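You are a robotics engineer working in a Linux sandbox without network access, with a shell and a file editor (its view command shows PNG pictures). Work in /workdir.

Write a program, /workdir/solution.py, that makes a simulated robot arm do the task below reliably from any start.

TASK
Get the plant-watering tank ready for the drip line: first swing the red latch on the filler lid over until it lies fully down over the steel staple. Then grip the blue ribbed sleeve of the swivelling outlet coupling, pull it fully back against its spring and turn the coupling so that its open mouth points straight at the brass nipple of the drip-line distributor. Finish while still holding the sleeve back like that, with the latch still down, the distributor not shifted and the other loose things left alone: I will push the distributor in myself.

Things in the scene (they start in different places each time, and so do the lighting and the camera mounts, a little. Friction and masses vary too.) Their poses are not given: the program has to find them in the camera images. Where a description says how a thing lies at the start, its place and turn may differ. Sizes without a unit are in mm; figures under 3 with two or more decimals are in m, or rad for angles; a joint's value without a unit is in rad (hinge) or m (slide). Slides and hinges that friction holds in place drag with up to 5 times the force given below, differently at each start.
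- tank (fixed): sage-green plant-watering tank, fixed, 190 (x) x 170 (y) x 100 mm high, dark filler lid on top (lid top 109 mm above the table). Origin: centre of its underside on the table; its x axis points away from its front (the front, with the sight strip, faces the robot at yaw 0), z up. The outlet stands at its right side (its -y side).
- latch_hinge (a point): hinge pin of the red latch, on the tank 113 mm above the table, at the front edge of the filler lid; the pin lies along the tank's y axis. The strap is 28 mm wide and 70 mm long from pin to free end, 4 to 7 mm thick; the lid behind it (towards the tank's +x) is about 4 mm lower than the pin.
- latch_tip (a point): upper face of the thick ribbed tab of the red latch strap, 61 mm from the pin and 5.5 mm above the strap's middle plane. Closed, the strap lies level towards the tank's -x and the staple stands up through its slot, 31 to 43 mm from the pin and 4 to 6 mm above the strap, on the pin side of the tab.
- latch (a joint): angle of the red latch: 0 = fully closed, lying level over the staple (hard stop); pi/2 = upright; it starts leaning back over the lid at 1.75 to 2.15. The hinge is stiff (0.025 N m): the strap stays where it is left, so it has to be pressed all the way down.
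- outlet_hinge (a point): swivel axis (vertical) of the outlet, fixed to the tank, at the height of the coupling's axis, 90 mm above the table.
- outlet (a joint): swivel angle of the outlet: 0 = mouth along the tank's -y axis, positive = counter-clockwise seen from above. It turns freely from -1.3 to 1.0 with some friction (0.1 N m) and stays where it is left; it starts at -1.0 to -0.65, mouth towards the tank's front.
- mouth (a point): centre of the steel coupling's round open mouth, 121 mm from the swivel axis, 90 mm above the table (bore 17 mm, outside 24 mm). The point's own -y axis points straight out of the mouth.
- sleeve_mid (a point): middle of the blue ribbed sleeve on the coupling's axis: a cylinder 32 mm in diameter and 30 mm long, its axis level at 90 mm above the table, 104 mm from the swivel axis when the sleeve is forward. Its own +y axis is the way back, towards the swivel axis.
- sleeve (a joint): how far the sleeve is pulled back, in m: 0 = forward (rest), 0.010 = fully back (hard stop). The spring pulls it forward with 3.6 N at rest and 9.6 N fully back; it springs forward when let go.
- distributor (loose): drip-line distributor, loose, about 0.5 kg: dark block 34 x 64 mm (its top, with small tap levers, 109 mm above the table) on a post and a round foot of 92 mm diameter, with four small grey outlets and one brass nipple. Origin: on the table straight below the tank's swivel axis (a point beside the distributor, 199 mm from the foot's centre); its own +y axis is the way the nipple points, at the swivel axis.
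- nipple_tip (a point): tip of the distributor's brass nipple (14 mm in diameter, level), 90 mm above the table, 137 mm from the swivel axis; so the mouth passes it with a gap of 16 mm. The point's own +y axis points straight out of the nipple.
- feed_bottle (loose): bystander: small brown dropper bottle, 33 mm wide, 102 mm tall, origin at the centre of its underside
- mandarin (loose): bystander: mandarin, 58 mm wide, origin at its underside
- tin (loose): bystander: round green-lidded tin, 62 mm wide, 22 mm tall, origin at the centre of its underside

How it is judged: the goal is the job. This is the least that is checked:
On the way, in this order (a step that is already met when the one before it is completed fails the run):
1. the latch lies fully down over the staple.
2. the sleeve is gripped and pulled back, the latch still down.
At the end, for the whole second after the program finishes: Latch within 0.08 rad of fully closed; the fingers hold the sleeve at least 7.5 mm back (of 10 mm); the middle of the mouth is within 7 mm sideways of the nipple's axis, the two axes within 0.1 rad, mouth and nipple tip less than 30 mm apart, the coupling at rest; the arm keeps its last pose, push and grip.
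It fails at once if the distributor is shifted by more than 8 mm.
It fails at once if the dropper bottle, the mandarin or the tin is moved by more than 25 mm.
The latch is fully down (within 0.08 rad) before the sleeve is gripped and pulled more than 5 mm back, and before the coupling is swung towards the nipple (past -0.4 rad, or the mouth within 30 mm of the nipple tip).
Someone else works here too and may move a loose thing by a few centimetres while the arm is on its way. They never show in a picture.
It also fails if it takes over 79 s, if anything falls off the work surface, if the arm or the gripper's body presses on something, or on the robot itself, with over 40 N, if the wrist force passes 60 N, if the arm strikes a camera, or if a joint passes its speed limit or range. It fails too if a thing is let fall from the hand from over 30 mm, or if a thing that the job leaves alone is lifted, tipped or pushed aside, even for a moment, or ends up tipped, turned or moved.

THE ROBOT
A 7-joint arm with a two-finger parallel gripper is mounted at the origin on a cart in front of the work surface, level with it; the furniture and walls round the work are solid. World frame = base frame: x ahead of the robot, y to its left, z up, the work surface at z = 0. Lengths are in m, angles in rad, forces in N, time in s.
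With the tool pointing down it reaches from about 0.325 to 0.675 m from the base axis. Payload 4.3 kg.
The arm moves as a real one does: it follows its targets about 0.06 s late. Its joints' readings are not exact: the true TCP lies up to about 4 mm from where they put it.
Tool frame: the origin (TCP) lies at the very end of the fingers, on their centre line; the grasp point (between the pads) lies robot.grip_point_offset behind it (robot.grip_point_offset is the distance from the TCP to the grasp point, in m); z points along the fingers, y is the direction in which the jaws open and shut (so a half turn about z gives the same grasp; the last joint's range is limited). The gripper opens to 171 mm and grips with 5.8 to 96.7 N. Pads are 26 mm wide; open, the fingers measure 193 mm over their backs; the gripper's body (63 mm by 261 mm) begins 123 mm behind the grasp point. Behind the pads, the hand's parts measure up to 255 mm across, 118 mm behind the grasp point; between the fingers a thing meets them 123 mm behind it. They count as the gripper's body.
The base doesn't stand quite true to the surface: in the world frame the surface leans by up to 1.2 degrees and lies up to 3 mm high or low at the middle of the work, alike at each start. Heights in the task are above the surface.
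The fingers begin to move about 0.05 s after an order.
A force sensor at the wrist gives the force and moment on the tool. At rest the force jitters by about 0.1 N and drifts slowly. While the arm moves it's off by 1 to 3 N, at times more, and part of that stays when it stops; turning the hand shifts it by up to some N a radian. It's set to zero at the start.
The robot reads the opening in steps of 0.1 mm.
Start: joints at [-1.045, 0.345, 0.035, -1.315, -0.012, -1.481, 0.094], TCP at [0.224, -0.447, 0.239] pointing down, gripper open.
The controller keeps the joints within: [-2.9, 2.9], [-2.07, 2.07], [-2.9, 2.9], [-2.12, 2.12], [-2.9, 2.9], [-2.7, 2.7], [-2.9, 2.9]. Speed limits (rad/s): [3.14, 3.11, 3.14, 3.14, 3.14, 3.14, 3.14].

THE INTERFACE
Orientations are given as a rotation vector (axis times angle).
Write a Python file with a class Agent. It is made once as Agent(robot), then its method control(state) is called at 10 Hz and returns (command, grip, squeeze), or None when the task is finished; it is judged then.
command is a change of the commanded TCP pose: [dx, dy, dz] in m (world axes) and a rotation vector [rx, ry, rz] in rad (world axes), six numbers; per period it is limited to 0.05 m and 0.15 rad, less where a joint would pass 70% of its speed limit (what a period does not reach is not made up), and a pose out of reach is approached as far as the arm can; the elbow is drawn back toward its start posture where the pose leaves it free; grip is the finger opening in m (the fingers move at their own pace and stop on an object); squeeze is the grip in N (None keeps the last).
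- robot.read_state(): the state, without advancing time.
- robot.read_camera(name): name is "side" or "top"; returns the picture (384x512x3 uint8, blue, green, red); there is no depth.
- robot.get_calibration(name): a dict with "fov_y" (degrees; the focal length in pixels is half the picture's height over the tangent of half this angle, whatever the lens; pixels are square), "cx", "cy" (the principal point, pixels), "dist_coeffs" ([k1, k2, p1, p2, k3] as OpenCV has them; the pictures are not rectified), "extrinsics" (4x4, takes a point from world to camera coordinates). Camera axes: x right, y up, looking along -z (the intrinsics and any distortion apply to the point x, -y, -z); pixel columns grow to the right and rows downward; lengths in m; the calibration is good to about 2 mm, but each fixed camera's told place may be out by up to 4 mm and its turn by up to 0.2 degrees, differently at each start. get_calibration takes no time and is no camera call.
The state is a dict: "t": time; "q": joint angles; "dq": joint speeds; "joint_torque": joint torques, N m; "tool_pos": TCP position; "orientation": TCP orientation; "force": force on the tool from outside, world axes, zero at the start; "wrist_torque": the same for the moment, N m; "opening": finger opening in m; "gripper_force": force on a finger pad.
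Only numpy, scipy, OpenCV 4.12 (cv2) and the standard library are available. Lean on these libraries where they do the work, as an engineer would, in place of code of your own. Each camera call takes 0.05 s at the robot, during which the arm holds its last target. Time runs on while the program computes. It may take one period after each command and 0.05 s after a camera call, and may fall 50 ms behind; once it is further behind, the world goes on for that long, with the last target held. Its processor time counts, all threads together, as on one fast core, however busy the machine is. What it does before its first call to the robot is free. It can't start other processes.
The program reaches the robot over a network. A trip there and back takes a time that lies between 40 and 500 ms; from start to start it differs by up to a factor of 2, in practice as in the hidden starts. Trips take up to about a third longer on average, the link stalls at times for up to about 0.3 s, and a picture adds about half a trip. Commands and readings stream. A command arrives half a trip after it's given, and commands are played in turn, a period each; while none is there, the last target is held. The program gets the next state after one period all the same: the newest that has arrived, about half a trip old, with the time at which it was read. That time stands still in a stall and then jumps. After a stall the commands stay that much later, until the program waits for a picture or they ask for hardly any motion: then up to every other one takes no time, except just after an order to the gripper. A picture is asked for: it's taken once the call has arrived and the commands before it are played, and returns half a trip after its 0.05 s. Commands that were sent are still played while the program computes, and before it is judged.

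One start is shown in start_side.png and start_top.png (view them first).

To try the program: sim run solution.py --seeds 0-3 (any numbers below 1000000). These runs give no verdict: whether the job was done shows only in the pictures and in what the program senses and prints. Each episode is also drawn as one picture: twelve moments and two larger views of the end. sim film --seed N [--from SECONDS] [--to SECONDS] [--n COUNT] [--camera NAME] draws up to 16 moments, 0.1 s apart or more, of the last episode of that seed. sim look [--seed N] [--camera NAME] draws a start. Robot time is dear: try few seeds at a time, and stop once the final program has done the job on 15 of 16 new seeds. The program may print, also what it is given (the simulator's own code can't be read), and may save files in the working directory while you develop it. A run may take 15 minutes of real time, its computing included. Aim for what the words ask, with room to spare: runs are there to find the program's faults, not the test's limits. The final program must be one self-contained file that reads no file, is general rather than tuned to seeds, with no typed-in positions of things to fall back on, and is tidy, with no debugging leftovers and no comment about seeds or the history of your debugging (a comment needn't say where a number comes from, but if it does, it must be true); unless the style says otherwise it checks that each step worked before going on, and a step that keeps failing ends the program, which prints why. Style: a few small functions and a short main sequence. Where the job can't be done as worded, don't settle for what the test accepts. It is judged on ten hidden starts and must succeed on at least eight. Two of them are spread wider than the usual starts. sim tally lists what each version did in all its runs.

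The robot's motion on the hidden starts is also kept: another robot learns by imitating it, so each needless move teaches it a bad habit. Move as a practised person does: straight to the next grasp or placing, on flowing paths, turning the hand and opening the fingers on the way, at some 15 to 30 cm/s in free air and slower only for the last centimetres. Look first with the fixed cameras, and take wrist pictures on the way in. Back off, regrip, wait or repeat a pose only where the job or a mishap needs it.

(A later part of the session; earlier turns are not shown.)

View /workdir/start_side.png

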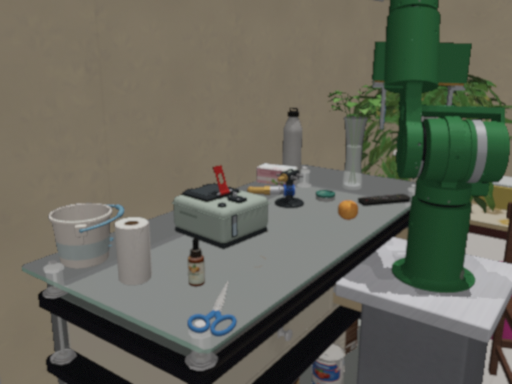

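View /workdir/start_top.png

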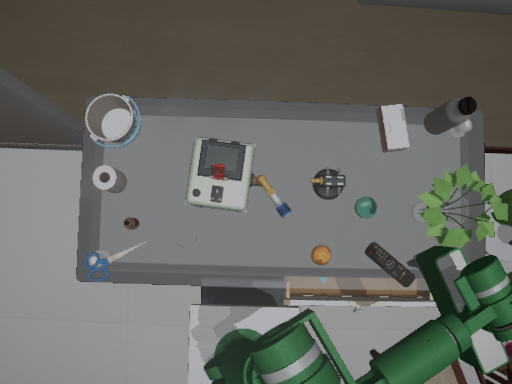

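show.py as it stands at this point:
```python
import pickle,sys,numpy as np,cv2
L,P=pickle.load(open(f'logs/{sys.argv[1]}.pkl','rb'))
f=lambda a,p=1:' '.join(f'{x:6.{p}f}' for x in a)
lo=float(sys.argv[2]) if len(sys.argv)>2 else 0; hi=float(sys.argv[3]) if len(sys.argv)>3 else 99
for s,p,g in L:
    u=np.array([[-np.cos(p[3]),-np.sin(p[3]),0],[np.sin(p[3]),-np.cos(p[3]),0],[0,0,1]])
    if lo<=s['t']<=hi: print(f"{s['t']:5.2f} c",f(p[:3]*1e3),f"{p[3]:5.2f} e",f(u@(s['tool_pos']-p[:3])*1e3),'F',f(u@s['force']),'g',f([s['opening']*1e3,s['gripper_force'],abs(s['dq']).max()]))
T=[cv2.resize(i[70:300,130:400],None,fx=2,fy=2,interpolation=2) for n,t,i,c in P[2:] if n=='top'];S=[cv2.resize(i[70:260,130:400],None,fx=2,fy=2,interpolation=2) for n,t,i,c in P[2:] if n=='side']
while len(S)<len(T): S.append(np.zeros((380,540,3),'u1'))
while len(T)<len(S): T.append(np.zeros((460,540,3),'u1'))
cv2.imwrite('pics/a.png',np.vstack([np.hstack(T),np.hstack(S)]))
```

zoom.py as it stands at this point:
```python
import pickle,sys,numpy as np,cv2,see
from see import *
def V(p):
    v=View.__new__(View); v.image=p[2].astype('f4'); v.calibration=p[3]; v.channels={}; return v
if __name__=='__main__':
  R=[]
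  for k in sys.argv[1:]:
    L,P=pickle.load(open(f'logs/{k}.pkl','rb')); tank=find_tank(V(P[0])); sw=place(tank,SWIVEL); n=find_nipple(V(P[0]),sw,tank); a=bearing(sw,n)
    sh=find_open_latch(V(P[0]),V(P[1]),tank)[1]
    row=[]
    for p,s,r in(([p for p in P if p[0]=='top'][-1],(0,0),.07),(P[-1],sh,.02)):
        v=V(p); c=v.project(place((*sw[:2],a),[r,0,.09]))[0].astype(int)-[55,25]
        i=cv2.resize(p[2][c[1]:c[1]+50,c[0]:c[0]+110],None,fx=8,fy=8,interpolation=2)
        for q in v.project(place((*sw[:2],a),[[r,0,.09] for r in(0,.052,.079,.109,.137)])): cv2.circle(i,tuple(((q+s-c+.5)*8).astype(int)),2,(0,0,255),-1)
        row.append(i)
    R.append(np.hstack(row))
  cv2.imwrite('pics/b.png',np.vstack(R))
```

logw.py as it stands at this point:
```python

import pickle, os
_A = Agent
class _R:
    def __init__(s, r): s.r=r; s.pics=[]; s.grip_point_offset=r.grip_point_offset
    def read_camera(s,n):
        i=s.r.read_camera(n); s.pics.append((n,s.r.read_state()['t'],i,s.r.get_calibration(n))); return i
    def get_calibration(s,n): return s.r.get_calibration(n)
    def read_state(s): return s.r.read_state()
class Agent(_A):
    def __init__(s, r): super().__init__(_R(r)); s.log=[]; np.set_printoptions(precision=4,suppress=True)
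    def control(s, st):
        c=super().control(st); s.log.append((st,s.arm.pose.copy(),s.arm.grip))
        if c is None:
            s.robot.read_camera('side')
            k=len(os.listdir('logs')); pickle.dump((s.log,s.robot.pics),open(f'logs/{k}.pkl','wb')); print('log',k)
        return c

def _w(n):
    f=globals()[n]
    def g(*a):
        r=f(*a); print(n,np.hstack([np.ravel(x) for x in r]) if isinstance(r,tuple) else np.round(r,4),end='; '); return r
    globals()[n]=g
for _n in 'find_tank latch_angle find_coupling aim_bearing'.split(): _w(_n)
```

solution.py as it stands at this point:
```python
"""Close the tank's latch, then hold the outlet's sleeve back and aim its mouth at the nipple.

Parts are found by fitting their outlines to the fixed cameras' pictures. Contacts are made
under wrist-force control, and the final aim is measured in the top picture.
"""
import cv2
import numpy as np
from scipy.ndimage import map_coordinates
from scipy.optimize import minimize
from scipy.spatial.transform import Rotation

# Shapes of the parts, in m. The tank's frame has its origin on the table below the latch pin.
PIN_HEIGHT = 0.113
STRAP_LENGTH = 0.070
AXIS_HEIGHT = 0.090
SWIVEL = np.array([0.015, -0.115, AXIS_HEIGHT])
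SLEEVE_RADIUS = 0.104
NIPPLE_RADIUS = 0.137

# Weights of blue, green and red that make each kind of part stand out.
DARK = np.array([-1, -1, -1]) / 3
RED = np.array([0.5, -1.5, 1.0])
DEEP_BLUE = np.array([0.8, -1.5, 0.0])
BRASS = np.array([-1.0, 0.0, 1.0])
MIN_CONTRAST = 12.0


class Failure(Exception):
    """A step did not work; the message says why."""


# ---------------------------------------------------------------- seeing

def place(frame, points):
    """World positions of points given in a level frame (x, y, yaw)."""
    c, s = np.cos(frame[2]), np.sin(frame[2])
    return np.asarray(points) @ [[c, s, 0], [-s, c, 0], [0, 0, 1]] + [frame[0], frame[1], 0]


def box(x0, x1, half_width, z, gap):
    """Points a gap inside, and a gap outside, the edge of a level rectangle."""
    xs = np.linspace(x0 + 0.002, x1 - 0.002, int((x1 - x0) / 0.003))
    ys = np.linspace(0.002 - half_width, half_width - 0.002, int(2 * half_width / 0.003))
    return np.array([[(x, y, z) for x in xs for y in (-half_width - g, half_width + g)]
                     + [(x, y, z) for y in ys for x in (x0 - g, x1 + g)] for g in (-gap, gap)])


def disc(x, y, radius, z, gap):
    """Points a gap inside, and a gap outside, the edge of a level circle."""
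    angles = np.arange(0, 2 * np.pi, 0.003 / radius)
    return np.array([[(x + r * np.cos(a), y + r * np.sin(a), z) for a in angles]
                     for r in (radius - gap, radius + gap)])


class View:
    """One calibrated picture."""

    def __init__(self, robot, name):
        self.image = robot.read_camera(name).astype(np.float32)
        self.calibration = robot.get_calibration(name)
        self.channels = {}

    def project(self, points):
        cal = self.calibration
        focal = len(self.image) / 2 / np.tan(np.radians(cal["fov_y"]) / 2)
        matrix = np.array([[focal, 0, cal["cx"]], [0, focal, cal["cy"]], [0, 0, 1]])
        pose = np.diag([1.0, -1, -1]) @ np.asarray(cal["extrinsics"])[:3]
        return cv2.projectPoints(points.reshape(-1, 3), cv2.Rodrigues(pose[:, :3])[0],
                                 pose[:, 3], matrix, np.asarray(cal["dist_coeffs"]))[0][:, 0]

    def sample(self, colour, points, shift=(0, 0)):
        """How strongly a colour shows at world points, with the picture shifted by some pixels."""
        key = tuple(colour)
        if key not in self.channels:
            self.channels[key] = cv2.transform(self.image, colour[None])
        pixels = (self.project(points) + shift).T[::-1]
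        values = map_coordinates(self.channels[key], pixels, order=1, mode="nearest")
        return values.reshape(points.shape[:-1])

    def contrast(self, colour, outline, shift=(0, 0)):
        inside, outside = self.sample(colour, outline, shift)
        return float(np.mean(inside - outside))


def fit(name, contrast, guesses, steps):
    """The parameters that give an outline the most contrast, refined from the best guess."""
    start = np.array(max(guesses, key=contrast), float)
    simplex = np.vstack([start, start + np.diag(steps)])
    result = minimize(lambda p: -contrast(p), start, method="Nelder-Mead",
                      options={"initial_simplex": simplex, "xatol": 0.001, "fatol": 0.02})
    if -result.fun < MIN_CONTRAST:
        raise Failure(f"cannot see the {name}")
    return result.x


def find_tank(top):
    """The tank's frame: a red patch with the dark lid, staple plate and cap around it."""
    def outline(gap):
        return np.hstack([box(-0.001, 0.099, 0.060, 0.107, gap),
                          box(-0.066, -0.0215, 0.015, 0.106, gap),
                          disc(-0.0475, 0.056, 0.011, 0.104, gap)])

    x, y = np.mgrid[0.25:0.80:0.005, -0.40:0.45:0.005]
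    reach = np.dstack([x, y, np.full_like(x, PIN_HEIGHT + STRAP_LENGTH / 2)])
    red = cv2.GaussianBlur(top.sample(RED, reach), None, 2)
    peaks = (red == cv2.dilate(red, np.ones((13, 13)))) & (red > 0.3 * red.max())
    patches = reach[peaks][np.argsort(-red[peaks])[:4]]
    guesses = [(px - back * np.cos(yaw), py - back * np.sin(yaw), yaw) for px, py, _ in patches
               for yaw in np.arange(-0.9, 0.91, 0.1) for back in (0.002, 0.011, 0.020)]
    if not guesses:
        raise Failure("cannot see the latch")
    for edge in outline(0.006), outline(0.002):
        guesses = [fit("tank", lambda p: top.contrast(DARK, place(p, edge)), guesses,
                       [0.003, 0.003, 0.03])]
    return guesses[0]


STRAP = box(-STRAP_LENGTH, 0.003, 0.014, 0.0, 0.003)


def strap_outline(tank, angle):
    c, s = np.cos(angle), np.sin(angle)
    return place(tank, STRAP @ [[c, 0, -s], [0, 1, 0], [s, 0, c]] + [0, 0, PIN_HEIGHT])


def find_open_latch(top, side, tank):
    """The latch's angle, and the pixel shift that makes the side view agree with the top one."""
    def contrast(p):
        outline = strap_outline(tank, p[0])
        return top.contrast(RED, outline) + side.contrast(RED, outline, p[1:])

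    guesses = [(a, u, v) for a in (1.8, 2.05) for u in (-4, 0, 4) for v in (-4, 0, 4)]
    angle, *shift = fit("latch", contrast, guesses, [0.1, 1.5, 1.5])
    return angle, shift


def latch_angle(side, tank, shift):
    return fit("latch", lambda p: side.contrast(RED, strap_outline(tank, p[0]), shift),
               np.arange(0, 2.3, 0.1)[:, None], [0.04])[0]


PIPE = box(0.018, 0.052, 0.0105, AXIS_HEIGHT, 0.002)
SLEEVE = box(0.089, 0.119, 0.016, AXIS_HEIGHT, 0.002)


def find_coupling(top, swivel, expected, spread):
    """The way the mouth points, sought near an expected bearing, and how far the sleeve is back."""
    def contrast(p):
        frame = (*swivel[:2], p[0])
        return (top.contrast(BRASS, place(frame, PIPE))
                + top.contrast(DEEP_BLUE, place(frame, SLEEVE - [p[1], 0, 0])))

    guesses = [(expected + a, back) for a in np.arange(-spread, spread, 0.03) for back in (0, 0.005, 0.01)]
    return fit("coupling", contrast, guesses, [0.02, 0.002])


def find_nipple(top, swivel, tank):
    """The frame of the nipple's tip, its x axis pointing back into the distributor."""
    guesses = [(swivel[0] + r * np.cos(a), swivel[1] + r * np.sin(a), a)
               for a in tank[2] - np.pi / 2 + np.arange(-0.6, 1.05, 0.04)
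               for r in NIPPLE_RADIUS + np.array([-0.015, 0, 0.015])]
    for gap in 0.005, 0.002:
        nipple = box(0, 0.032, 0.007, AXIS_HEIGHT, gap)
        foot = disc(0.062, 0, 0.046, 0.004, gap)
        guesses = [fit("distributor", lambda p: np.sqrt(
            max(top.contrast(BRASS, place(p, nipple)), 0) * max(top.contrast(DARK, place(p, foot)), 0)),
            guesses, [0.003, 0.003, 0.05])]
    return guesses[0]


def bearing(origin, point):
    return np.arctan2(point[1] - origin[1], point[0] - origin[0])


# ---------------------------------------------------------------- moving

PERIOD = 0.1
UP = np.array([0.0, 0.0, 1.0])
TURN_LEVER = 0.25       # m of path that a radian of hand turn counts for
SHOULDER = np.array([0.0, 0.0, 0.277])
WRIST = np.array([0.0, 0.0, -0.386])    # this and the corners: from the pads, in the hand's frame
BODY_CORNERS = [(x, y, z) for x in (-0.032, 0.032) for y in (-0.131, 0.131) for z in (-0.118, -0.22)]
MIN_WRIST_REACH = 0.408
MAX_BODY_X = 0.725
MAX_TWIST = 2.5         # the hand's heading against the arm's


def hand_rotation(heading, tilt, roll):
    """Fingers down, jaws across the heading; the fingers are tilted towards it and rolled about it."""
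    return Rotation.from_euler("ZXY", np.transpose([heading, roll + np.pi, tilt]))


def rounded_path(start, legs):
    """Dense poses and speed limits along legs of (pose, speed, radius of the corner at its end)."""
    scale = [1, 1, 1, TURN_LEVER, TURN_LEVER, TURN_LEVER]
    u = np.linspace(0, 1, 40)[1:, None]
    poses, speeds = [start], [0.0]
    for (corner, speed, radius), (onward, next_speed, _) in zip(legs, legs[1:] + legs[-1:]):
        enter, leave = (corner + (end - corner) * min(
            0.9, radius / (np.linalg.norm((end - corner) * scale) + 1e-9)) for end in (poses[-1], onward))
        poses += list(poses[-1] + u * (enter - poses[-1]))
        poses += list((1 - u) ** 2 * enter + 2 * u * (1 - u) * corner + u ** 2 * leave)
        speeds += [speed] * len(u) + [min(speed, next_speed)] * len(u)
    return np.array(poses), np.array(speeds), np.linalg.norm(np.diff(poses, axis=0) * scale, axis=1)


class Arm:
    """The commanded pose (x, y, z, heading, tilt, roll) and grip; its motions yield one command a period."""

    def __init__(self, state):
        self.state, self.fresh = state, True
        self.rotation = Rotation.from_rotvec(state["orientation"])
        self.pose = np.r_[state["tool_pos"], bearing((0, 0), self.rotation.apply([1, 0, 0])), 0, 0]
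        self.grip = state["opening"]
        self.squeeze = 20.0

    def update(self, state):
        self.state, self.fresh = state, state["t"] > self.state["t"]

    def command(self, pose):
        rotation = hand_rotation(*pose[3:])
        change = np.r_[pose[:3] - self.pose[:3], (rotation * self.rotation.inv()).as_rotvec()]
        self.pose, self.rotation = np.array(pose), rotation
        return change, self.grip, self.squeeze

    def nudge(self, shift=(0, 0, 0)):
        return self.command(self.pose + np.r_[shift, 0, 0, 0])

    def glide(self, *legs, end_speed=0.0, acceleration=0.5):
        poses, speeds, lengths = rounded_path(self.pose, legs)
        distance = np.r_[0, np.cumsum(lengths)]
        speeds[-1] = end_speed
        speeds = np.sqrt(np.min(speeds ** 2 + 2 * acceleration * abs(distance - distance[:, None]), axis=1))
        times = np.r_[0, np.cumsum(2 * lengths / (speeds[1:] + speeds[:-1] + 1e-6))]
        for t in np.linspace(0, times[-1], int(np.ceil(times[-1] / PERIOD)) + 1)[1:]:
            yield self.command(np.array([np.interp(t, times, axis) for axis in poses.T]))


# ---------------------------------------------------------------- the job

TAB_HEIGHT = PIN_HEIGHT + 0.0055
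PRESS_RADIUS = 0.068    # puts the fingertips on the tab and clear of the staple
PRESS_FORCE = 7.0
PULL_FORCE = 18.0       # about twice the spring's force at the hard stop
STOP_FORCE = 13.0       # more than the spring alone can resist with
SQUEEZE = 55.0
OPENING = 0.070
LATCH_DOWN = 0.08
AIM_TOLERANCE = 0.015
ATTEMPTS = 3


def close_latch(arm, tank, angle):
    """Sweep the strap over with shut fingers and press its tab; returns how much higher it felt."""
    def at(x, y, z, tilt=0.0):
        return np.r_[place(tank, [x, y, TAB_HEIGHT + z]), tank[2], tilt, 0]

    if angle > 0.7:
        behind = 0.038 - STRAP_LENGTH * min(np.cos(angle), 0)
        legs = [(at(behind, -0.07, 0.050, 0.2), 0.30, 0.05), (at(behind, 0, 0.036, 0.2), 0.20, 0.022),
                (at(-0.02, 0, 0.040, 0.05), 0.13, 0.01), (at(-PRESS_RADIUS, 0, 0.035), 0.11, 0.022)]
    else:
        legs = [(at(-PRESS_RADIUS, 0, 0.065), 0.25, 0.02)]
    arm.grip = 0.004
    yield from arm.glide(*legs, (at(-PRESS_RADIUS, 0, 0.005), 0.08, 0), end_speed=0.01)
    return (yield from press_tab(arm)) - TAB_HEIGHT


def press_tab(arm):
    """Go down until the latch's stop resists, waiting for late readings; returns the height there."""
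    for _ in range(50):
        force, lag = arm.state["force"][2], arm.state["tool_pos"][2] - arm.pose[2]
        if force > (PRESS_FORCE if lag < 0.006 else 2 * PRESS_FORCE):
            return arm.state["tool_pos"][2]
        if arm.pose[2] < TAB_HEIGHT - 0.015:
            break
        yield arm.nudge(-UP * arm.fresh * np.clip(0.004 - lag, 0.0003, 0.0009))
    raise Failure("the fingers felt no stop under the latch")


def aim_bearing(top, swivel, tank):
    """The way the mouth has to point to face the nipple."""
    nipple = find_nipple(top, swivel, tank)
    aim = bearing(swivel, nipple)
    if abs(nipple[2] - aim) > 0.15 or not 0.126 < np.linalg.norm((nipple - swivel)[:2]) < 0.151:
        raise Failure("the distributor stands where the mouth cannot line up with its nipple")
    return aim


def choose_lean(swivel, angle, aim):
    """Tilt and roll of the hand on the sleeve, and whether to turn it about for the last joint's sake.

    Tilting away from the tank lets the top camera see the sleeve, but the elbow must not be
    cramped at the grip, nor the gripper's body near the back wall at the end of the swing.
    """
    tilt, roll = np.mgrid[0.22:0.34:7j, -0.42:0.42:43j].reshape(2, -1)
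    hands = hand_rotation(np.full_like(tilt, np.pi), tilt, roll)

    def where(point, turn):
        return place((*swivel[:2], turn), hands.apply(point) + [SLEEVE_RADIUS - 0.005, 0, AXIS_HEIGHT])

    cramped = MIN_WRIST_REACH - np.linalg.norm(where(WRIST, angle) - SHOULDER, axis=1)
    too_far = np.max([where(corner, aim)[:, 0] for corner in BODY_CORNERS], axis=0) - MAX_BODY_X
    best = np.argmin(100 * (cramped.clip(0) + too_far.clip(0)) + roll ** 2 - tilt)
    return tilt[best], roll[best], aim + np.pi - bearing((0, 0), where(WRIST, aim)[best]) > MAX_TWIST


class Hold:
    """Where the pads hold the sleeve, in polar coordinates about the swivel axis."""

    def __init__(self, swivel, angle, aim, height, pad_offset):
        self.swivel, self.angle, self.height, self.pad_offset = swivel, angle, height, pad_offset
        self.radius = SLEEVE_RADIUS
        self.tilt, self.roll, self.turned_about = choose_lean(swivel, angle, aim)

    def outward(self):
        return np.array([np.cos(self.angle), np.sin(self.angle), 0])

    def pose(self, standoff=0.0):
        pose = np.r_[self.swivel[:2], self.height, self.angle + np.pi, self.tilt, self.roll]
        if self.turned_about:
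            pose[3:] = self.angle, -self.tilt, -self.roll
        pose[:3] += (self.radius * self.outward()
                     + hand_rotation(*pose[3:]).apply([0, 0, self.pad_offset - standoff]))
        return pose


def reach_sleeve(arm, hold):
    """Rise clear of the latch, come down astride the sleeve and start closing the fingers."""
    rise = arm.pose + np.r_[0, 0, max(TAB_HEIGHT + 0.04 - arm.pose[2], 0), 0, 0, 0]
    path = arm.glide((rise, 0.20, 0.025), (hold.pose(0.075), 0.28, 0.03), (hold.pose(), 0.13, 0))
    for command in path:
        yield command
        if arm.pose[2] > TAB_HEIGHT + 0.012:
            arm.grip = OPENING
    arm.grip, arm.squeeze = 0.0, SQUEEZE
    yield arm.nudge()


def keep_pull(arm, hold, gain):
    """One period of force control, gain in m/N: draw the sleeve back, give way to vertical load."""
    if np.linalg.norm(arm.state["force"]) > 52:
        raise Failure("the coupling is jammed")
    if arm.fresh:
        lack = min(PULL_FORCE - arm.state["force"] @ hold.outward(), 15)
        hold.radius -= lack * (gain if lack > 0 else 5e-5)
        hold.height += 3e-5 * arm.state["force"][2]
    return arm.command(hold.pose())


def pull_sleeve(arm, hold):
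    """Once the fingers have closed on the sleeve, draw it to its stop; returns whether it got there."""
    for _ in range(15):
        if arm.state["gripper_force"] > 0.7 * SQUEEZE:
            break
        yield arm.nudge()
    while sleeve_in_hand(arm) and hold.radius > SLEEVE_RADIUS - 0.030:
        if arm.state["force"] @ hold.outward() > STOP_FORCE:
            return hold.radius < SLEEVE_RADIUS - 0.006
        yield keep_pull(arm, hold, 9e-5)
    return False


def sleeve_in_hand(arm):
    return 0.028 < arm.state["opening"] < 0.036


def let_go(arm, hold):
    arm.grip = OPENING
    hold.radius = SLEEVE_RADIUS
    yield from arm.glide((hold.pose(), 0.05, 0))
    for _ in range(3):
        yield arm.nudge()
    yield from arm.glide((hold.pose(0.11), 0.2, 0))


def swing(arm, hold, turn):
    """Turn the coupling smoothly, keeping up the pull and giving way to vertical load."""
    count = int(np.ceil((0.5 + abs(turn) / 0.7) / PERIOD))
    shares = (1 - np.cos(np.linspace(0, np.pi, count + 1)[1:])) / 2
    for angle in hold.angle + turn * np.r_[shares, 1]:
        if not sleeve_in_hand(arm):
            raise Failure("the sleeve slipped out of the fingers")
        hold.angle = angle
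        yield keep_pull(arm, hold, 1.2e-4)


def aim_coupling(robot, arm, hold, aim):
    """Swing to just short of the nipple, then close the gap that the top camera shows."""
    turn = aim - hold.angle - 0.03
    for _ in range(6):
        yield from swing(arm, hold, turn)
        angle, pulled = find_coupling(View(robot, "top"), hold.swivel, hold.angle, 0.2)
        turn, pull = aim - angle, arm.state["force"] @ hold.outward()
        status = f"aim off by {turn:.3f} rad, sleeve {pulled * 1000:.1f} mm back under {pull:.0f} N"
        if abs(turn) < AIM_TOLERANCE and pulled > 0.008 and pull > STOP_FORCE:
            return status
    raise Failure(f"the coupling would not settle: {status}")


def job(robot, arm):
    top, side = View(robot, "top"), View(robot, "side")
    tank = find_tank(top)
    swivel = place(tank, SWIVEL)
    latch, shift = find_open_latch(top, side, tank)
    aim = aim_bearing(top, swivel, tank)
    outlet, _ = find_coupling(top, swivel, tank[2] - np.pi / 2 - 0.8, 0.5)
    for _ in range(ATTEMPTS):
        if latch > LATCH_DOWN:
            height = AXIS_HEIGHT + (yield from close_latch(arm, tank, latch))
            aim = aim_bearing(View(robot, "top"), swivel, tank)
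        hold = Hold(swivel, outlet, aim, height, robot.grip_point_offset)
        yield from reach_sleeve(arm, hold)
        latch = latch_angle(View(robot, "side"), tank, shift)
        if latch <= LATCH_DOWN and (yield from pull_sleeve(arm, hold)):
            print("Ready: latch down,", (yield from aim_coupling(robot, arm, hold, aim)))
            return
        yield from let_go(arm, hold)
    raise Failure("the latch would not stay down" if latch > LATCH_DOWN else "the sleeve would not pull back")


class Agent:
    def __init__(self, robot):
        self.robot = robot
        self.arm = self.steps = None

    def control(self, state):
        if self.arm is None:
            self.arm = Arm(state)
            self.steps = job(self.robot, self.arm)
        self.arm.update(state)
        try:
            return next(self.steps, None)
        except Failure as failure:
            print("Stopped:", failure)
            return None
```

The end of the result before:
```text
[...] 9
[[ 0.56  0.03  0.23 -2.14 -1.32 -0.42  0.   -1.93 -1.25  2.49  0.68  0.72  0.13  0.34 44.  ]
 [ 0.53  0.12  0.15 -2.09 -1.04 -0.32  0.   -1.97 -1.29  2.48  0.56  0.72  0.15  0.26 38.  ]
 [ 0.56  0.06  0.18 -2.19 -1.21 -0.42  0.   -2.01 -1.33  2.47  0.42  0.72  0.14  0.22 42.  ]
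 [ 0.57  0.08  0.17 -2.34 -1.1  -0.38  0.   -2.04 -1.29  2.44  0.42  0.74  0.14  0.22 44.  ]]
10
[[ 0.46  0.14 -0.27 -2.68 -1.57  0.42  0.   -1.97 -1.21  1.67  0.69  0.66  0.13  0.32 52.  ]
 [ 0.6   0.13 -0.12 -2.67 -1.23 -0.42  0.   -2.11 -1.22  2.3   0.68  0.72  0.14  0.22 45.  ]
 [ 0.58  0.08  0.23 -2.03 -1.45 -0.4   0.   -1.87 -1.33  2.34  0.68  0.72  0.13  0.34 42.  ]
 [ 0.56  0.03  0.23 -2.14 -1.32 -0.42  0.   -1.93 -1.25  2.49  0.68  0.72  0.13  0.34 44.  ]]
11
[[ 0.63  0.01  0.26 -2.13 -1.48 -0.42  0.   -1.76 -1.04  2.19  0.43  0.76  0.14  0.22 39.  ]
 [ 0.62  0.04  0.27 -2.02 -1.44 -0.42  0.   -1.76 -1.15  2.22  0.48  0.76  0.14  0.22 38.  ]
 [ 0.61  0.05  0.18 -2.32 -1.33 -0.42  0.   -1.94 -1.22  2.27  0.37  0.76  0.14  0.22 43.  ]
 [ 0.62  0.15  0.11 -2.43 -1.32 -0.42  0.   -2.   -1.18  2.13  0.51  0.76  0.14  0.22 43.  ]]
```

```bash
cd /workdir; sed -i 's/(hold.pose(0.075), 0.28, 0.03)/(hold.pose(0.075), 0.25, 0.03)/; s/TURN_LEVER = 0.25/TURN_LEVER = 0.27/' move.py
python3 - <<'E'
s=open('logw.py').read()
a=s.index('    def control'); b=s.index('\ndef _w')
s=s[:a]+'''    n=0
    def control(s, st):
        c=None if s.n else super().control(st)
        s.log.append((st,s.arm.pose.copy(),s.arm.grip))
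        if c is None:
            s.n+=1
            if s.n<12: return np.zeros(6),s.arm.grip,None
            s.robot.read_camera('top');s.robot.read_camera('side')
            k=len(os.listdir('logs')); pickle.dump((s.log,s.robot.pics),open(f'logs/{k}.pkl','wb')); print('log',k)
        return c
'''+s[b:].replace("aim_bearing'","aim_bearing choose_lean'")
open('logw.py','w').write(s)
E
cat see.py move.py logw.py > dev.py; sim run dev.py --seeds 1 | tee /tmp/o; if ! grep -q Traceback /tmp/o; then for s in 7 11; do sim run dev.py --seeds $s; done; (cat dev.py; echo "MAX_TWIST=2") > dev2.py; sim run dev2.py --seeds 9; python3 show.py 6 9; python3 zoom.py 5 6 7 8; fi
```

View /workdir/pics/b.png

```text
seed 1: ran (17.31 s, 0.12 s of it while the program computed)
  peaks (forces smoothed over 0.04 s; joint_speed as a share of its limit): {'wrist_N': 23.92, 'joint_speed': 0.38}
  printed:
    find_tank [0.5581 0.123  0.1845]; aim_bearing -1.3195; find_coupling [-2.3856  0.0001]; aim_bearing -1.32; choose_lean [ 0.26 -0.3   0.  ]; latch_angle 0.0138; find_coupling [-1.4055  0.01  ]; find_coupling [-1.3134  0.0101]; Ready: latch down, aim off by -0.007 rad, sleeve 10.1 mm back under 20 N
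    log 5
seed 1 drawn, picture: /workdir/pics/film_21_1.png
1 run
seed 7: ran (17.28 s, 0.12 s of it while the program computed)
  peaks (forces smoothed over 0.04 s; joint_speed as a share of its limit): {'wrist_N': 23.16, 'joint_speed': 0.43}
  printed:
    find_tank [ 0.5632  0.1692 -0.0726]; aim_bearing -1.3365; find_coupling [-2.4817  0.0008]; aim_bearing -1.3365; choose_lean [ 0.32 -0.12  0.  ]; latch_angle -0.0231; find_coupling [-1.3529  0.0103]; find_coupling [-1.3354  0.0103]; Ready: latch down, aim off by -0.001 rad, sleeve 10.3 mm back under 16 N
    log 6
seed 7 drawn, picture: /workdir/pics/film_22_7.png
1 run
seed 11: ran (16.95 s, 0.13 s of it while the program computed)
  peaks (forces smoothed over 0.04 s; joint_speed as a share of its limit): {'wrist_N': 28.95, 'joint_speed': 0.54}
  printed:
    find_tank [ 0.5102  0.036  -0.137 ]; aim_bearing -1.7962; find_coupling [-2.5051 -0.0002]; aim_bearing -1.7966; choose_lean [0.34 0.   0.  ]; latch_angle -0.04; find_coupling [-1.873   0.0102]; find_coupling [-1.7903  0.0103]; Ready: latch down, aim off by -0.006 rad, sleeve 10.3 mm back under 20 N
    log 7
seed 11 drawn, picture: /workdir/pics/film_23_11.png
1 run
seed 9: ran (18.57 s, 0.12 s of it while the program computed)
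  peaks (forces smoothed over 0.04 s; joint_speed as a share of its limit): {'wrist_N': 23.74, 'joint_speed': 0.18}
  printed:
    find_tank [0.4832 0.0701 0.1218]; aim_bearing -1.1001; find_coupling [-2.3058 -0.0004]; aim_bearing -1.1005; choose_lean [0.34 0.   1.  ]; latch_angle -0.0162; find_coupling [-1.1286  0.0092]; find_coupling [-1.0917  0.0092]; Ready: latch down, aim off by -0.009 rad, sleeve 9.2 mm back under 22 N
    log 8
seed 9 drawn, picture: /workdir/pics/film_24_9.png
1 run
 9.03 c  491.3   -9.1   79.3  0.66 e   -0.5    1.1    8.9 F   -0.0   -0.4   -0.5 g   70.0    0.0    0.2
 9.14 c  491.3   -9.1   79.3  0.66 e   -0.8    0.5    2.9 F   -0.4    0.3   -0.8 g   70.0    0.0    0.1
 9.39 c  491.3   -9.1   79.3  0.66 e   -0.1    0.7    1.6 F    0.6   -0.5   -0.1 g   43.8    0.0    0.0
 9.48 c  491.3   -9.1   79.3  0.66 e    0.0    0.4    1.2 F    2.6    0.6    0.0 g   31.2   17.5    0.0
 9.59 c  492.4   -8.3   79.6  0.66 e    1.4    0.4    0.8 F    2.8   -1.7    9.0 g   30.8   54.7    0.0
 9.68 c  493.4   -7.5   79.9  0.66 e    2.6    0.4    0.5 F    3.9   -0.4   10.3 g   30.8   54.7    0.0
 9.79 c  494.3   -6.8   80.5  0.66 e    3.8    0.4   -0.3 F    4.8   -2.3   20.0 g   30.8   54.7    0.0
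 9.88 c  495.3   -6.1   81.0  0.66 e    4.0    0.3   -0.7 F    4.5   -0.3   15.7 g   30.8   54.8    0.0
 9.99 c  496.2   -5.3   81.3  0.66 e    3.7    0.1   -1.0 F    5.1   -0.4   11.6 g   30.8   54.7    0.0
10.08 c  497.1   -4.7   81.6  0.66 e    3.8    0.0   -1.2 F    6.0   -0.7    9.5 g   30.8   54.8    0.0
10.18 c  497.8   -4.1   81.8  0.66 e    3.6   -0.0   -1.4 F    7.1   -1.0    7.7 g   30.8   54.8    0.0
10.29 c  498.6   -3.5   82.1  0.66 e    3.6   -0.1   -1.6 F    7.2   -1.0    7.2 g   30.8   54.8    0.0
10.39 c  499.3   -3.0   82.3  0.66 e    3.8   -0.2   -1.7 F    8.2   -0.4    6.7 g   30.8   54.8    0.0
10.48 c  500.0   -2.4   82.4  0.66 e    4.1   -0.3   -1.9 F    8.3   -0.2    5.7 g   30.8   54.8    0.0
10.58 c  500.7   -1.9   82.6  0.66 e    4.3   -0.3   -2.0 F    8.5   -0.3    5.3 g   30.8   54.8    0.0
10.68 c  501.3   -1.4   82.7  0.66 e    4.5   -0.4   -2.2 F    9.2   -0.4    4.9 g   30.8   54.8    0.0
10.78 c  501.9   -0.9   82.9  0.66 e    4.7   -0.4   -2.3 F    9.6    0.0    4.3 g   30.8   54.8    0.0
10.88 c  502.5   -0.5   83.0  0.66 e    4.8   -0.5   -2.4 F    9.8   -0.0    3.9 g   30.8   54.8    0.0
10.98 c  503.1   -0.0   83.1  0.66 e    5.0   -0.5   -2.5 F    9.6    0.2    3.5 g   30.8   54.8    0.0
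11.09 c  503.9   -0.1   83.3  0.67 e    5.4   -1.1   -2.7 F   13.1   -0.3    6.0 g   30.8   54.8    0.0
11.18 c  505.1   -1.1   83.5  0.68 e    5.7   -2.7   -3.0 F   15.7   -1.3    8.2 g   30.8   54.9    0.0
11.29 c  506.7   -3.1   83.8  0.72 e    5.4   -5.5   -3.3 F   20.3   -0.3    8.8 g   30.8   54.9    0.2
11.37 c  509.8   -5.0   83.7  0.76 e    6.4   -8.1   -3.0 F    9.8   -3.4   -1.2 g   30.8   54.7    0.3
11.37 c  512.9   -8.1   83.7  0.81 e    6.0  -12.8   -3.0 F    9.6   -3.9   -1.2 g   30.8   54.7    0.3
11.37 c  516.8  -11.4   83.7  0.87 e    5.1  -18.2   -3.0 F    9.3   -4.5   -1.2 g   30.8   54.7    0.3
11.68 c  522.0  -14.1   83.8  0.94 e    5.6  -20.7   -3.1 F    9.2   -4.9    2.6 g   30.8   54.7    0.1
11.78 c  527.5  -17.0   83.7  1.01 e    4.7  -25.8   -2.9 F   13.7   -3.6   -3.6 g   30.8   54.7    0.7
11.89 c  533.6  -19.5   83.7  1.09 e    4.8  -27.7   -2.9 F   11.4   -6.4   -0.0 g   30.8   54.7    0.8
11.93 c  540.0  -21.5   83.7  1.18 e    3.8  -33.2   -2.9 F   11.3   -5.0   -0.0 g   30.8   54.7    0.9
12.09 c  546.5  -23.1   83.7  1.26 e    4.9  -31.0   -2.8 F   12.9   -6.8   -0.4 g   30.8   54.7    0.9
12.19 c  553.1  -24.2   83.7  1.34 e    5.2  -31.6   -2.7 F   13.0   -7.1    1.1 g   30.8   54.8    0.9
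12.29 c  559.4  -24.9   83.7  1.42 e    5.6  -31.6   -2.7 F   14.5   -7.7   -0.0 g   30.8   54.8    0.9
12.39 c  565.3  -25.5   83.7  1.50 e    5.5  -31.1   -2.6 F   19.2  -10.6    0.8 g   30.8   54.9    0.8
12.48 c  570.7  -25.7   83.8  1.57 e    5.6  -30.5   -2.5 F   19.2  -11.3    0.3 g   30.8   54.9    0.8
12.59 c  575.5  -25.6   83.7  1.63 e    6.2  -28.0   -2.4 F   20.0   -9.6   -1.9 g   30.8   54.9    0.7
12.68 c  579.6  -25.2   83.7  1.68 e    6.6  -26.1   -2.3 F   19.2   -8.7   -0.7 g   30.8   54.9    0.6
12.79 c  582.9  -24.8   83.6  1.72 e    7.5  -22.6   -2.1 F   19.4   -8.6   -1.2 g   30.8   54.9    0.5
12.88 c  585.3  -24.4   83.6  1.75 e    8.1  -19.6   -2.1 F   18.4   -8.5   -0.7 g   30.8   54.9    0.5
12.99 c  586.7  -24.1   83.6  1.77 e    8.8  -15.2   -2.0 F   18.7   -5.7   -1.2 g   30.8   54.9    0.4
13.08 c  587.2  -24.1   83.6  1.78 e    9.2  -11.2   -1.9 F   19.7   -5.0   -0.1 g   30.8   54.9    0.4
13.18 c  587.2  -24.1   83.6  1.78 e    9.5   -7.2   -1.9 F   18.8   -4.2   -0.6 g   30.8   54.9    0.3
13.29 c  587.3  -24.2   83.6  1.78 e    9.5   -3.9   -1.8 F   20.1   -2.5   -0.3 g   30.8   54.9    0.2
13.74 c  587.5  -23.9   83.5  1.78 e    9.8   -1.5   -1.8 F   15.9   -2.1   -0.7 g   30.8   54.8    0.0
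13.84 c  587.8  -23.5   83.5  1.78 e   10.2   -1.8   -1.7 F   15.2   -2.1   -2.0 g   30.8   54.8    0.0
13.94 c  588.1  -23.5   83.4  1.79 e   10.1   -1.6   -1.6 F   18.3   -2.7   -2.7 g   30.8   54.9    0.0
14.04 c  588.3  -23.4   83.3  1.79 e   10.1   -1.6   -1.5 F   18.1   -2.8   -1.9 g   30.8   54.9    0.0
14.14 c  588.4  -23.3   83.3  1.79 e   10.2   -1.3   -1.5 F   17.5   -2.6   -0.8 g   30.8   54.9    0.0
14.23 c  588.4  -23.3   83.3  1.79 e   10.3   -1.0   -1.5 F   17.2   -2.7   -0.2 g   30.8   54.8    0.0
14.33 c  588.4  -23.3   83.3  1.79 e   10.3   -0.9   -1.5 F   16.3   -2.3    0.5 g   30.8   54.8    0.0
14.60 c  588.4  -23.3   83.3  1.79 e   10.3   -0.9   -1.5 F   16.2   -2.0    0.2 g   30.8   54.8    0.0
14.68 c  588.4  -23.3   83.3  1.79 e   10.3   -0.9   -1.5 F   15.9   -2.1   -1.7 g   30.8   54.8    0.0
14.80 c  588.4  -23.3   83.3  1.79 e   10.3   -0.8   -1.5 F   16.2   -1.7    0.1 g   30.8   54.8    0.0
14.89 c  588.4  -23.3   83.3  1.79 e   10.3   -0.8   -1.5 F   16.3   -1.8    0.2 g   30.8   54.8    0.0
14.99 c  588.4  -23.3   83.3  1.79 e   10.3   -0.8   -1.5 F   16.3   -2.0    0.2 g   30.8   54.8    0.0
15.09 c  588.4  -23.3   83.3  1.79 e   10.3   -0.8   -1.5 F   16.4   -2.0    0.3 g   30.8   54.8    0.0
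15.19 c  588.4  -23.3   83.3  1.79 e   10.3   -0.8   -1.5 F   16.1   -1.9    0.2 g   30.8   54.8    0.0
15.29 c  588.4  -23.3   83.3  1.79 e   10.3   -0.8   -1.5 F   16.3   -1.9    0.3 g   30.8   54.8    0.0
15.40 c  588.4  -23.3   83.3  1.79 e   10.3   -0.8   -1.5 F   16.1   -2.0    0.2 g   30.8   54.8    0.0
15.49 c  588.4  -23.3   83.3  1.79 e   10.3   -0.8   -1.5 F   16.2   -1.8    0.4 g   30.8   54.8    0.0
15.59 c  588.4  -23.3   83.3  1.79 e   10.3   -0.8   -1.5 F   16.1   -2.0    0.3 g   30.8   54.8    0.0
```

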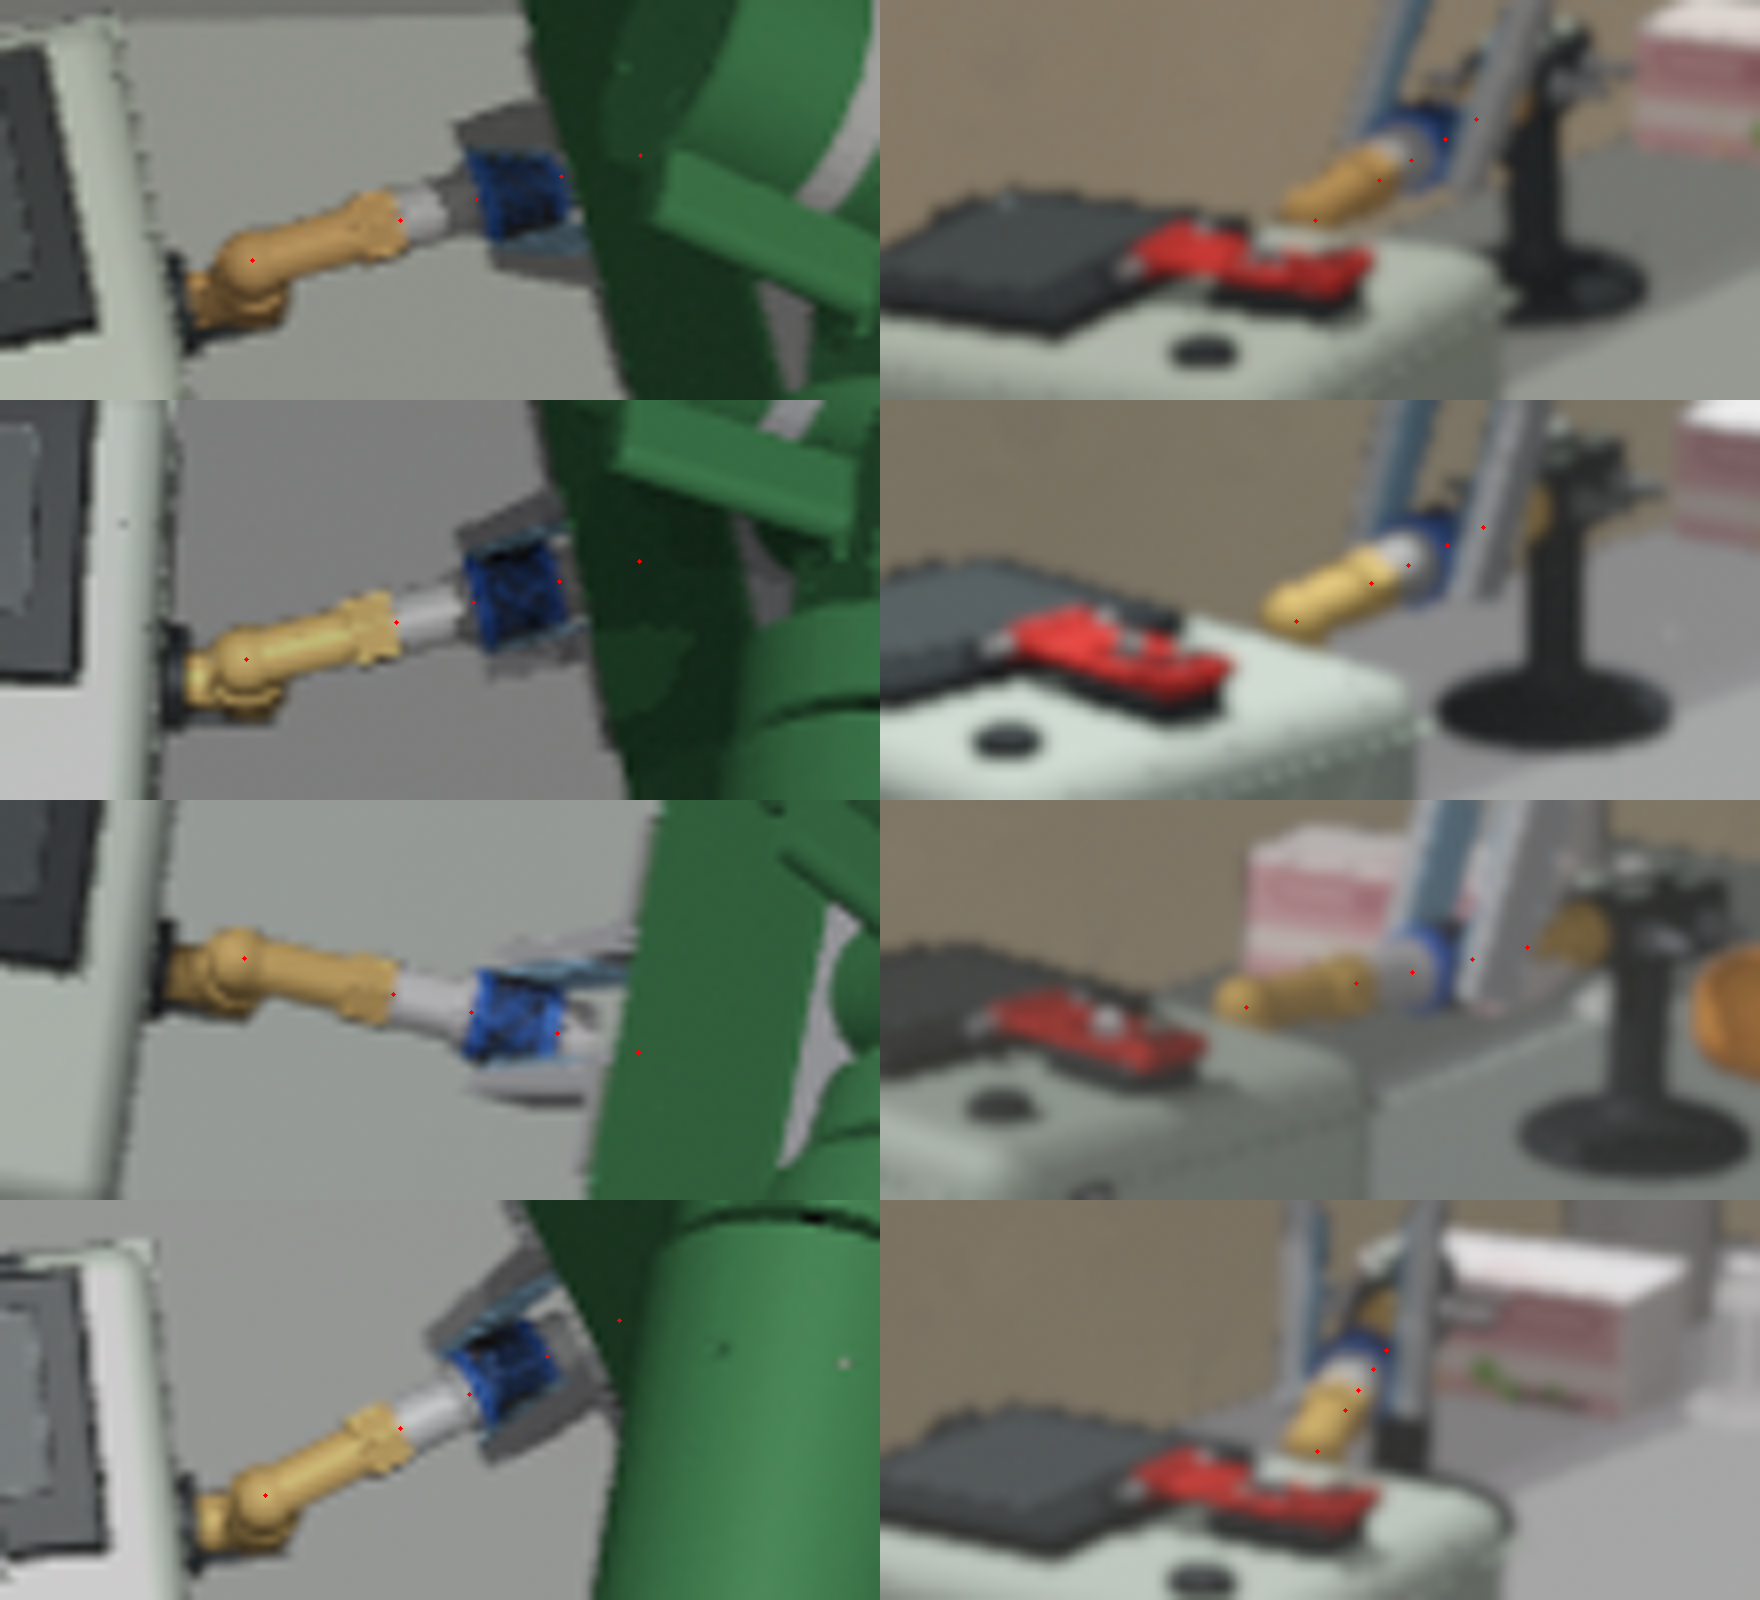

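```bash
cd /workdir; python3 - <<'E'
s=open('move.py').read()
def cut(s,a,b,new): i=s.index(a); j=s.index(b,i); return s[:i]+new+s[j:]
s=cut(s,'    while sleeve_in_hand(arm) and','        yield keep_pull(arm, hold, 9e-5)','''    for _ in range(40):
        travel = SLEEVE_RADIUS - hold.radius
        if not sleeve_in_hand(arm) or travel > 0.030:
            break
        if travel > 0.007 and arm.state["force"] @ hold.outward() > STOP_FORCE:
            return True
''')
s=s.replace('LATCH_DOWN = 0.08','LATCH_DOWN = 0.065').replace('    for _ in range(ATTEMPTS):','    height = AXIS_HEIGHT\n    for _ in range(ATTEMPTS):')
s=s.replace('press its tab; returns how much higher it felt.','press its tab; returns the table height it implies.')
s=s.replace('def let_go(arm, hold):\n','def let_go(arm, hold):\n    """Release the sleeve and withdraw, ready for another attempt."""\n')
s=s.replace('''    arm.grip = OPENING
    hold.radius = SLEEVE_RADIUS
    yield from arm.glide((hold.pose(), 0.05, 0))
''','''    arm.grip = OPENING
''')
open('move.py','w').write(s)
s=open('see.py').read()
s=cut(s,'    guesses = [(swivel[0] + r','\n\ndef bearing','''    def contrast(p):
        brass, dark = top.contrast(BRASS, place(p, nipple)), top.contrast(DARK, place(p, foot))
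        return np.sqrt(max(brass, 0) * max(dark, 0))

    guesses = [(swivel[0] + r * np.cos(a), swivel[1] + r * np.sin(a), a)
               for a in tank[2] - np.pi / 2 + np.arange(-0.6, 1.05, 0.04)
               for r in NIPPLE_RADIUS + np.array([-0.015, 0, 0.015])]
    for gap in 0.005, 0.002:
        nipple, foot = box(0, 0.032, 0.007, AXIS_HEIGHT, gap), disc(0.062, 0, 0.046, 0.004, gap)
        guesses = [fit("distributor", contrast, guesses, [0.003, 0.003, 0.05])]
    return guesses[0]
''')
open('see.py','w').write(s)
E
cat see.py move.py > solution.py; mkdir -p looks; for s in $(seq 100 149); do f=$(sim look --seed $s --camera top | awk '{print $2}'); mv $f looks/$s.png || break; done
cat > tl.py <<'E'
import pickle,glob
from solution import *
np.set_printoptions(precision=2,suppress=True)
cal=pickle.load(open('data/10.pkl','rb'))['top_cal']
for f in sorted(glob.glob('looks/*.png')):
    v=View.__new__(View); v.image=cv2.imread(f).astype('f4'); v.calibration=cal; v.channels={}
    try:
        t=find_tank(v); sw=place(t,SWIVEL); a=aim_bearing(v,sw,t); o,p=find_coupling(v,sw,t[2]-np.pi/2-.8,.5)
        print(f[6:9],t,np.array([o,a])-t[2]+np.pi/2,round(p*1e3,1),np.array(choose_lean(sw,o,a)))
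    except Failure as e: print(f,e)
E
python3 tl.py
```

```text
100 [ 0.55  0.11 -0.17] [-0.94  0.34] -1.6 [0.34 0.04 0.  ]
101 [0.56 0.1  0.01] [-0.93  0.04] 1.2 [0.34 0.   0.  ]
102 [ 0.6   0.04 -0.04] [-0.9   0.17] -0.7 [ 0.32 -0.34  0.  ]
103 [ 0.44 -0.02  0.12] [-0.85  0.2 ] -2.6 [0.34 0.   0.  ]
104 [ 0.55  0.07 -0.12] [-0.7   0.08] -4.9 [0.34 0.   0.  ]
105 [0.62 0.12 0.03] [-0.89  0.15] -0.1 [ 0.22 -0.42  0.  ]
106 [ 0.48  0.05 -0.03] [-0.97 -0.05] -4.3 [0.34 0.06 0.  ]
107 [ 0.46 -0.01  0.1 ] [-0.71  0.39] -3.4 [0.34 0.   1.  ]
108 [ 0.54  0.18 -0.08] [-0.78  0.34] -1.3 [0.34 0.   0.  ]
109 [ 0.54  0.12 -0.07] [-0.65  0.12] -4.9 [0.34 0.   0.  ]
110 [ 0.52  0.04 -0.02] [-0.85  0.23] -2.8 [0.34 0.   0.  ]
111 [ 0.45 -0.04  0.08] [-0.91  0.36] -6.8 [0.34 0.   1.  ]
112 [ 0.5   0.13 -0.16] [-0.75 -0.01] -0.9 [0.34 0.1  0.  ]
113 [0.57 0.06 0.01] [-0.76 -0.07] -0.3 [0.34 0.   0.  ]
114 [ 0.54 -0.04  0.06] [-0.95  0.12] -4.0 [ 0.34 -0.02  0.  ]
115 [0.47 0.16 0.11] [-0.85  0.07] -2.0 [0.34 0.   0.  ]
116 [0.46 0.11 0.14] [-0.83  0.13] -5.6 [0.34 0.   0.  ]
117 [ 0.53  0.11 -0.08] [-0.82  0.06] 0.1 [0.34 0.   0.  ]
118 [ 0.6   0.11 -0.12] [-0.7   0.36] 1.0 [ 0.24 -0.36  0.  ]
119 [ 0.6   0.18 -0.1 ] [-0.65 -0.14] 1.1 [0.34 0.   0.  ]
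120 [0.61 0.05 0.06] [-0.77  0.05] -2.0 [ 0.22 -0.42  0.  ]
121 [0.59 0.13 0.03] [-1.01  0.05] 1.3 [ 0.34 -0.22  0.  ]
122 [ 0.53  0.17 -0.08] [-0.66 -0.1 ] -3.0 [0.34 0.   0.  ]
123 [ 0.57  0.11 -0.12] [-0.7  -0.01] -2.5 [0.34 0.   0.  ]
124 [0.54 0.09 0.1 ] [-0.87  0.18] -0.4 [ 0.34 -0.18  0.  ]
125 [ 0.55  0.09 -0.13] [-0.96  0.32] -1.9 [0.34 0.   0.  ]
126 [0.54 0.1  0.19] [-0.95  0.34] -4.5 [ 0.22 -0.32  0.  ]
127 [0.54 0.01 0.15] [-0.97  0.29] -4.3 [ 0.3 -0.3  1. ]
128 [ 0.59  0.05 -0.01] [-0.85  0.3 ] -3.9 [ 0.22 -0.4   0.  ]
129 [0.45 0.06 0.11] [-0.9   0.03] -6.1 [0.34 0.   0.  ]
130 [ 0.47 -0.03 -0.01] [-0.99  0.12] -2.6 [0.34 0.   0.  ]
131 [ 0.62 -0.01 -0.15] [-0.69  0.17] 0.1 [ 0.34 -0.22  0.  ]
132 [0.48 0.08 0.1 ] [-0.91  0.35] -2.2 [0.34 0.   0.  ]
133 [0.49 0.2  0.04] [-0.78  0.34] 0.5 [0.34 0.02 0.  ]
134 [0.53 0.16 0.1 ] [-0.87  0.22] -1.6 [ 0.34 -0.1   0.  ]
135 [0.55 0.15 0.15] [-0.81  0.12] 1.4 [ 0.32 -0.28  0.  ]
136 [ 0.59  0.01 -0.07] [-0.72 -0.03] -0.1 [0.34 0.   0.  ]
137 [ 0.47 -0.04  0.06] [-0.82  0.02] -5.6 [0.34 0.   0.  ]
138 [0.49 0.07 0.15] [-0.77 -0.07] -2.6 [0.34 0.   0.  ]
139 [ 0.57  0.06 -0.18] [-0.74 -0.03] -0.9 [0.34 0.   0.  ]
140 [ 0.52  0.2  -0.11] [-0.64 -0.02] -2.2 [0.34 0.   0.  ]
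141 [ 0.59  0.06 -0.12] [-0.72  0.01] -2.6 [0.34 0.   0.  ]
142 [0.51 0.14 0.15] [-0.84 -0.02] -3.7 [0.34 0.   0.  ]
143 [0.53 0.16 0.06] [-0.97 -0.09] 0.8 [0.34 0.   0.  ]
144 [ 0.56  0.13 -0.13] [-0.95  0.29] -1.9 [ 0.34 -0.02  0.  ]
145 [ 0.57  0.16 -0.13] [-0.69  0.27] -0.1 [ 0.34 -0.04  0.  ]
146 [ 0.54  0.08 -0.04] [-0.97  0.25] 0.3 [ 0.34 -0.02  0.  ]
147 [0.51 0.04 0.04] [-0.97  0.22] -3.2 [0.34 0.   0.  ]
148 [0.51 0.08 0.05] [-0.78 -0.03] -1.1 [0.34 0.   0.  ]
149 [0.46 0.12 0.05] [-0.84  0.39] -2.0 [0.34 0.04 0.  ]
```

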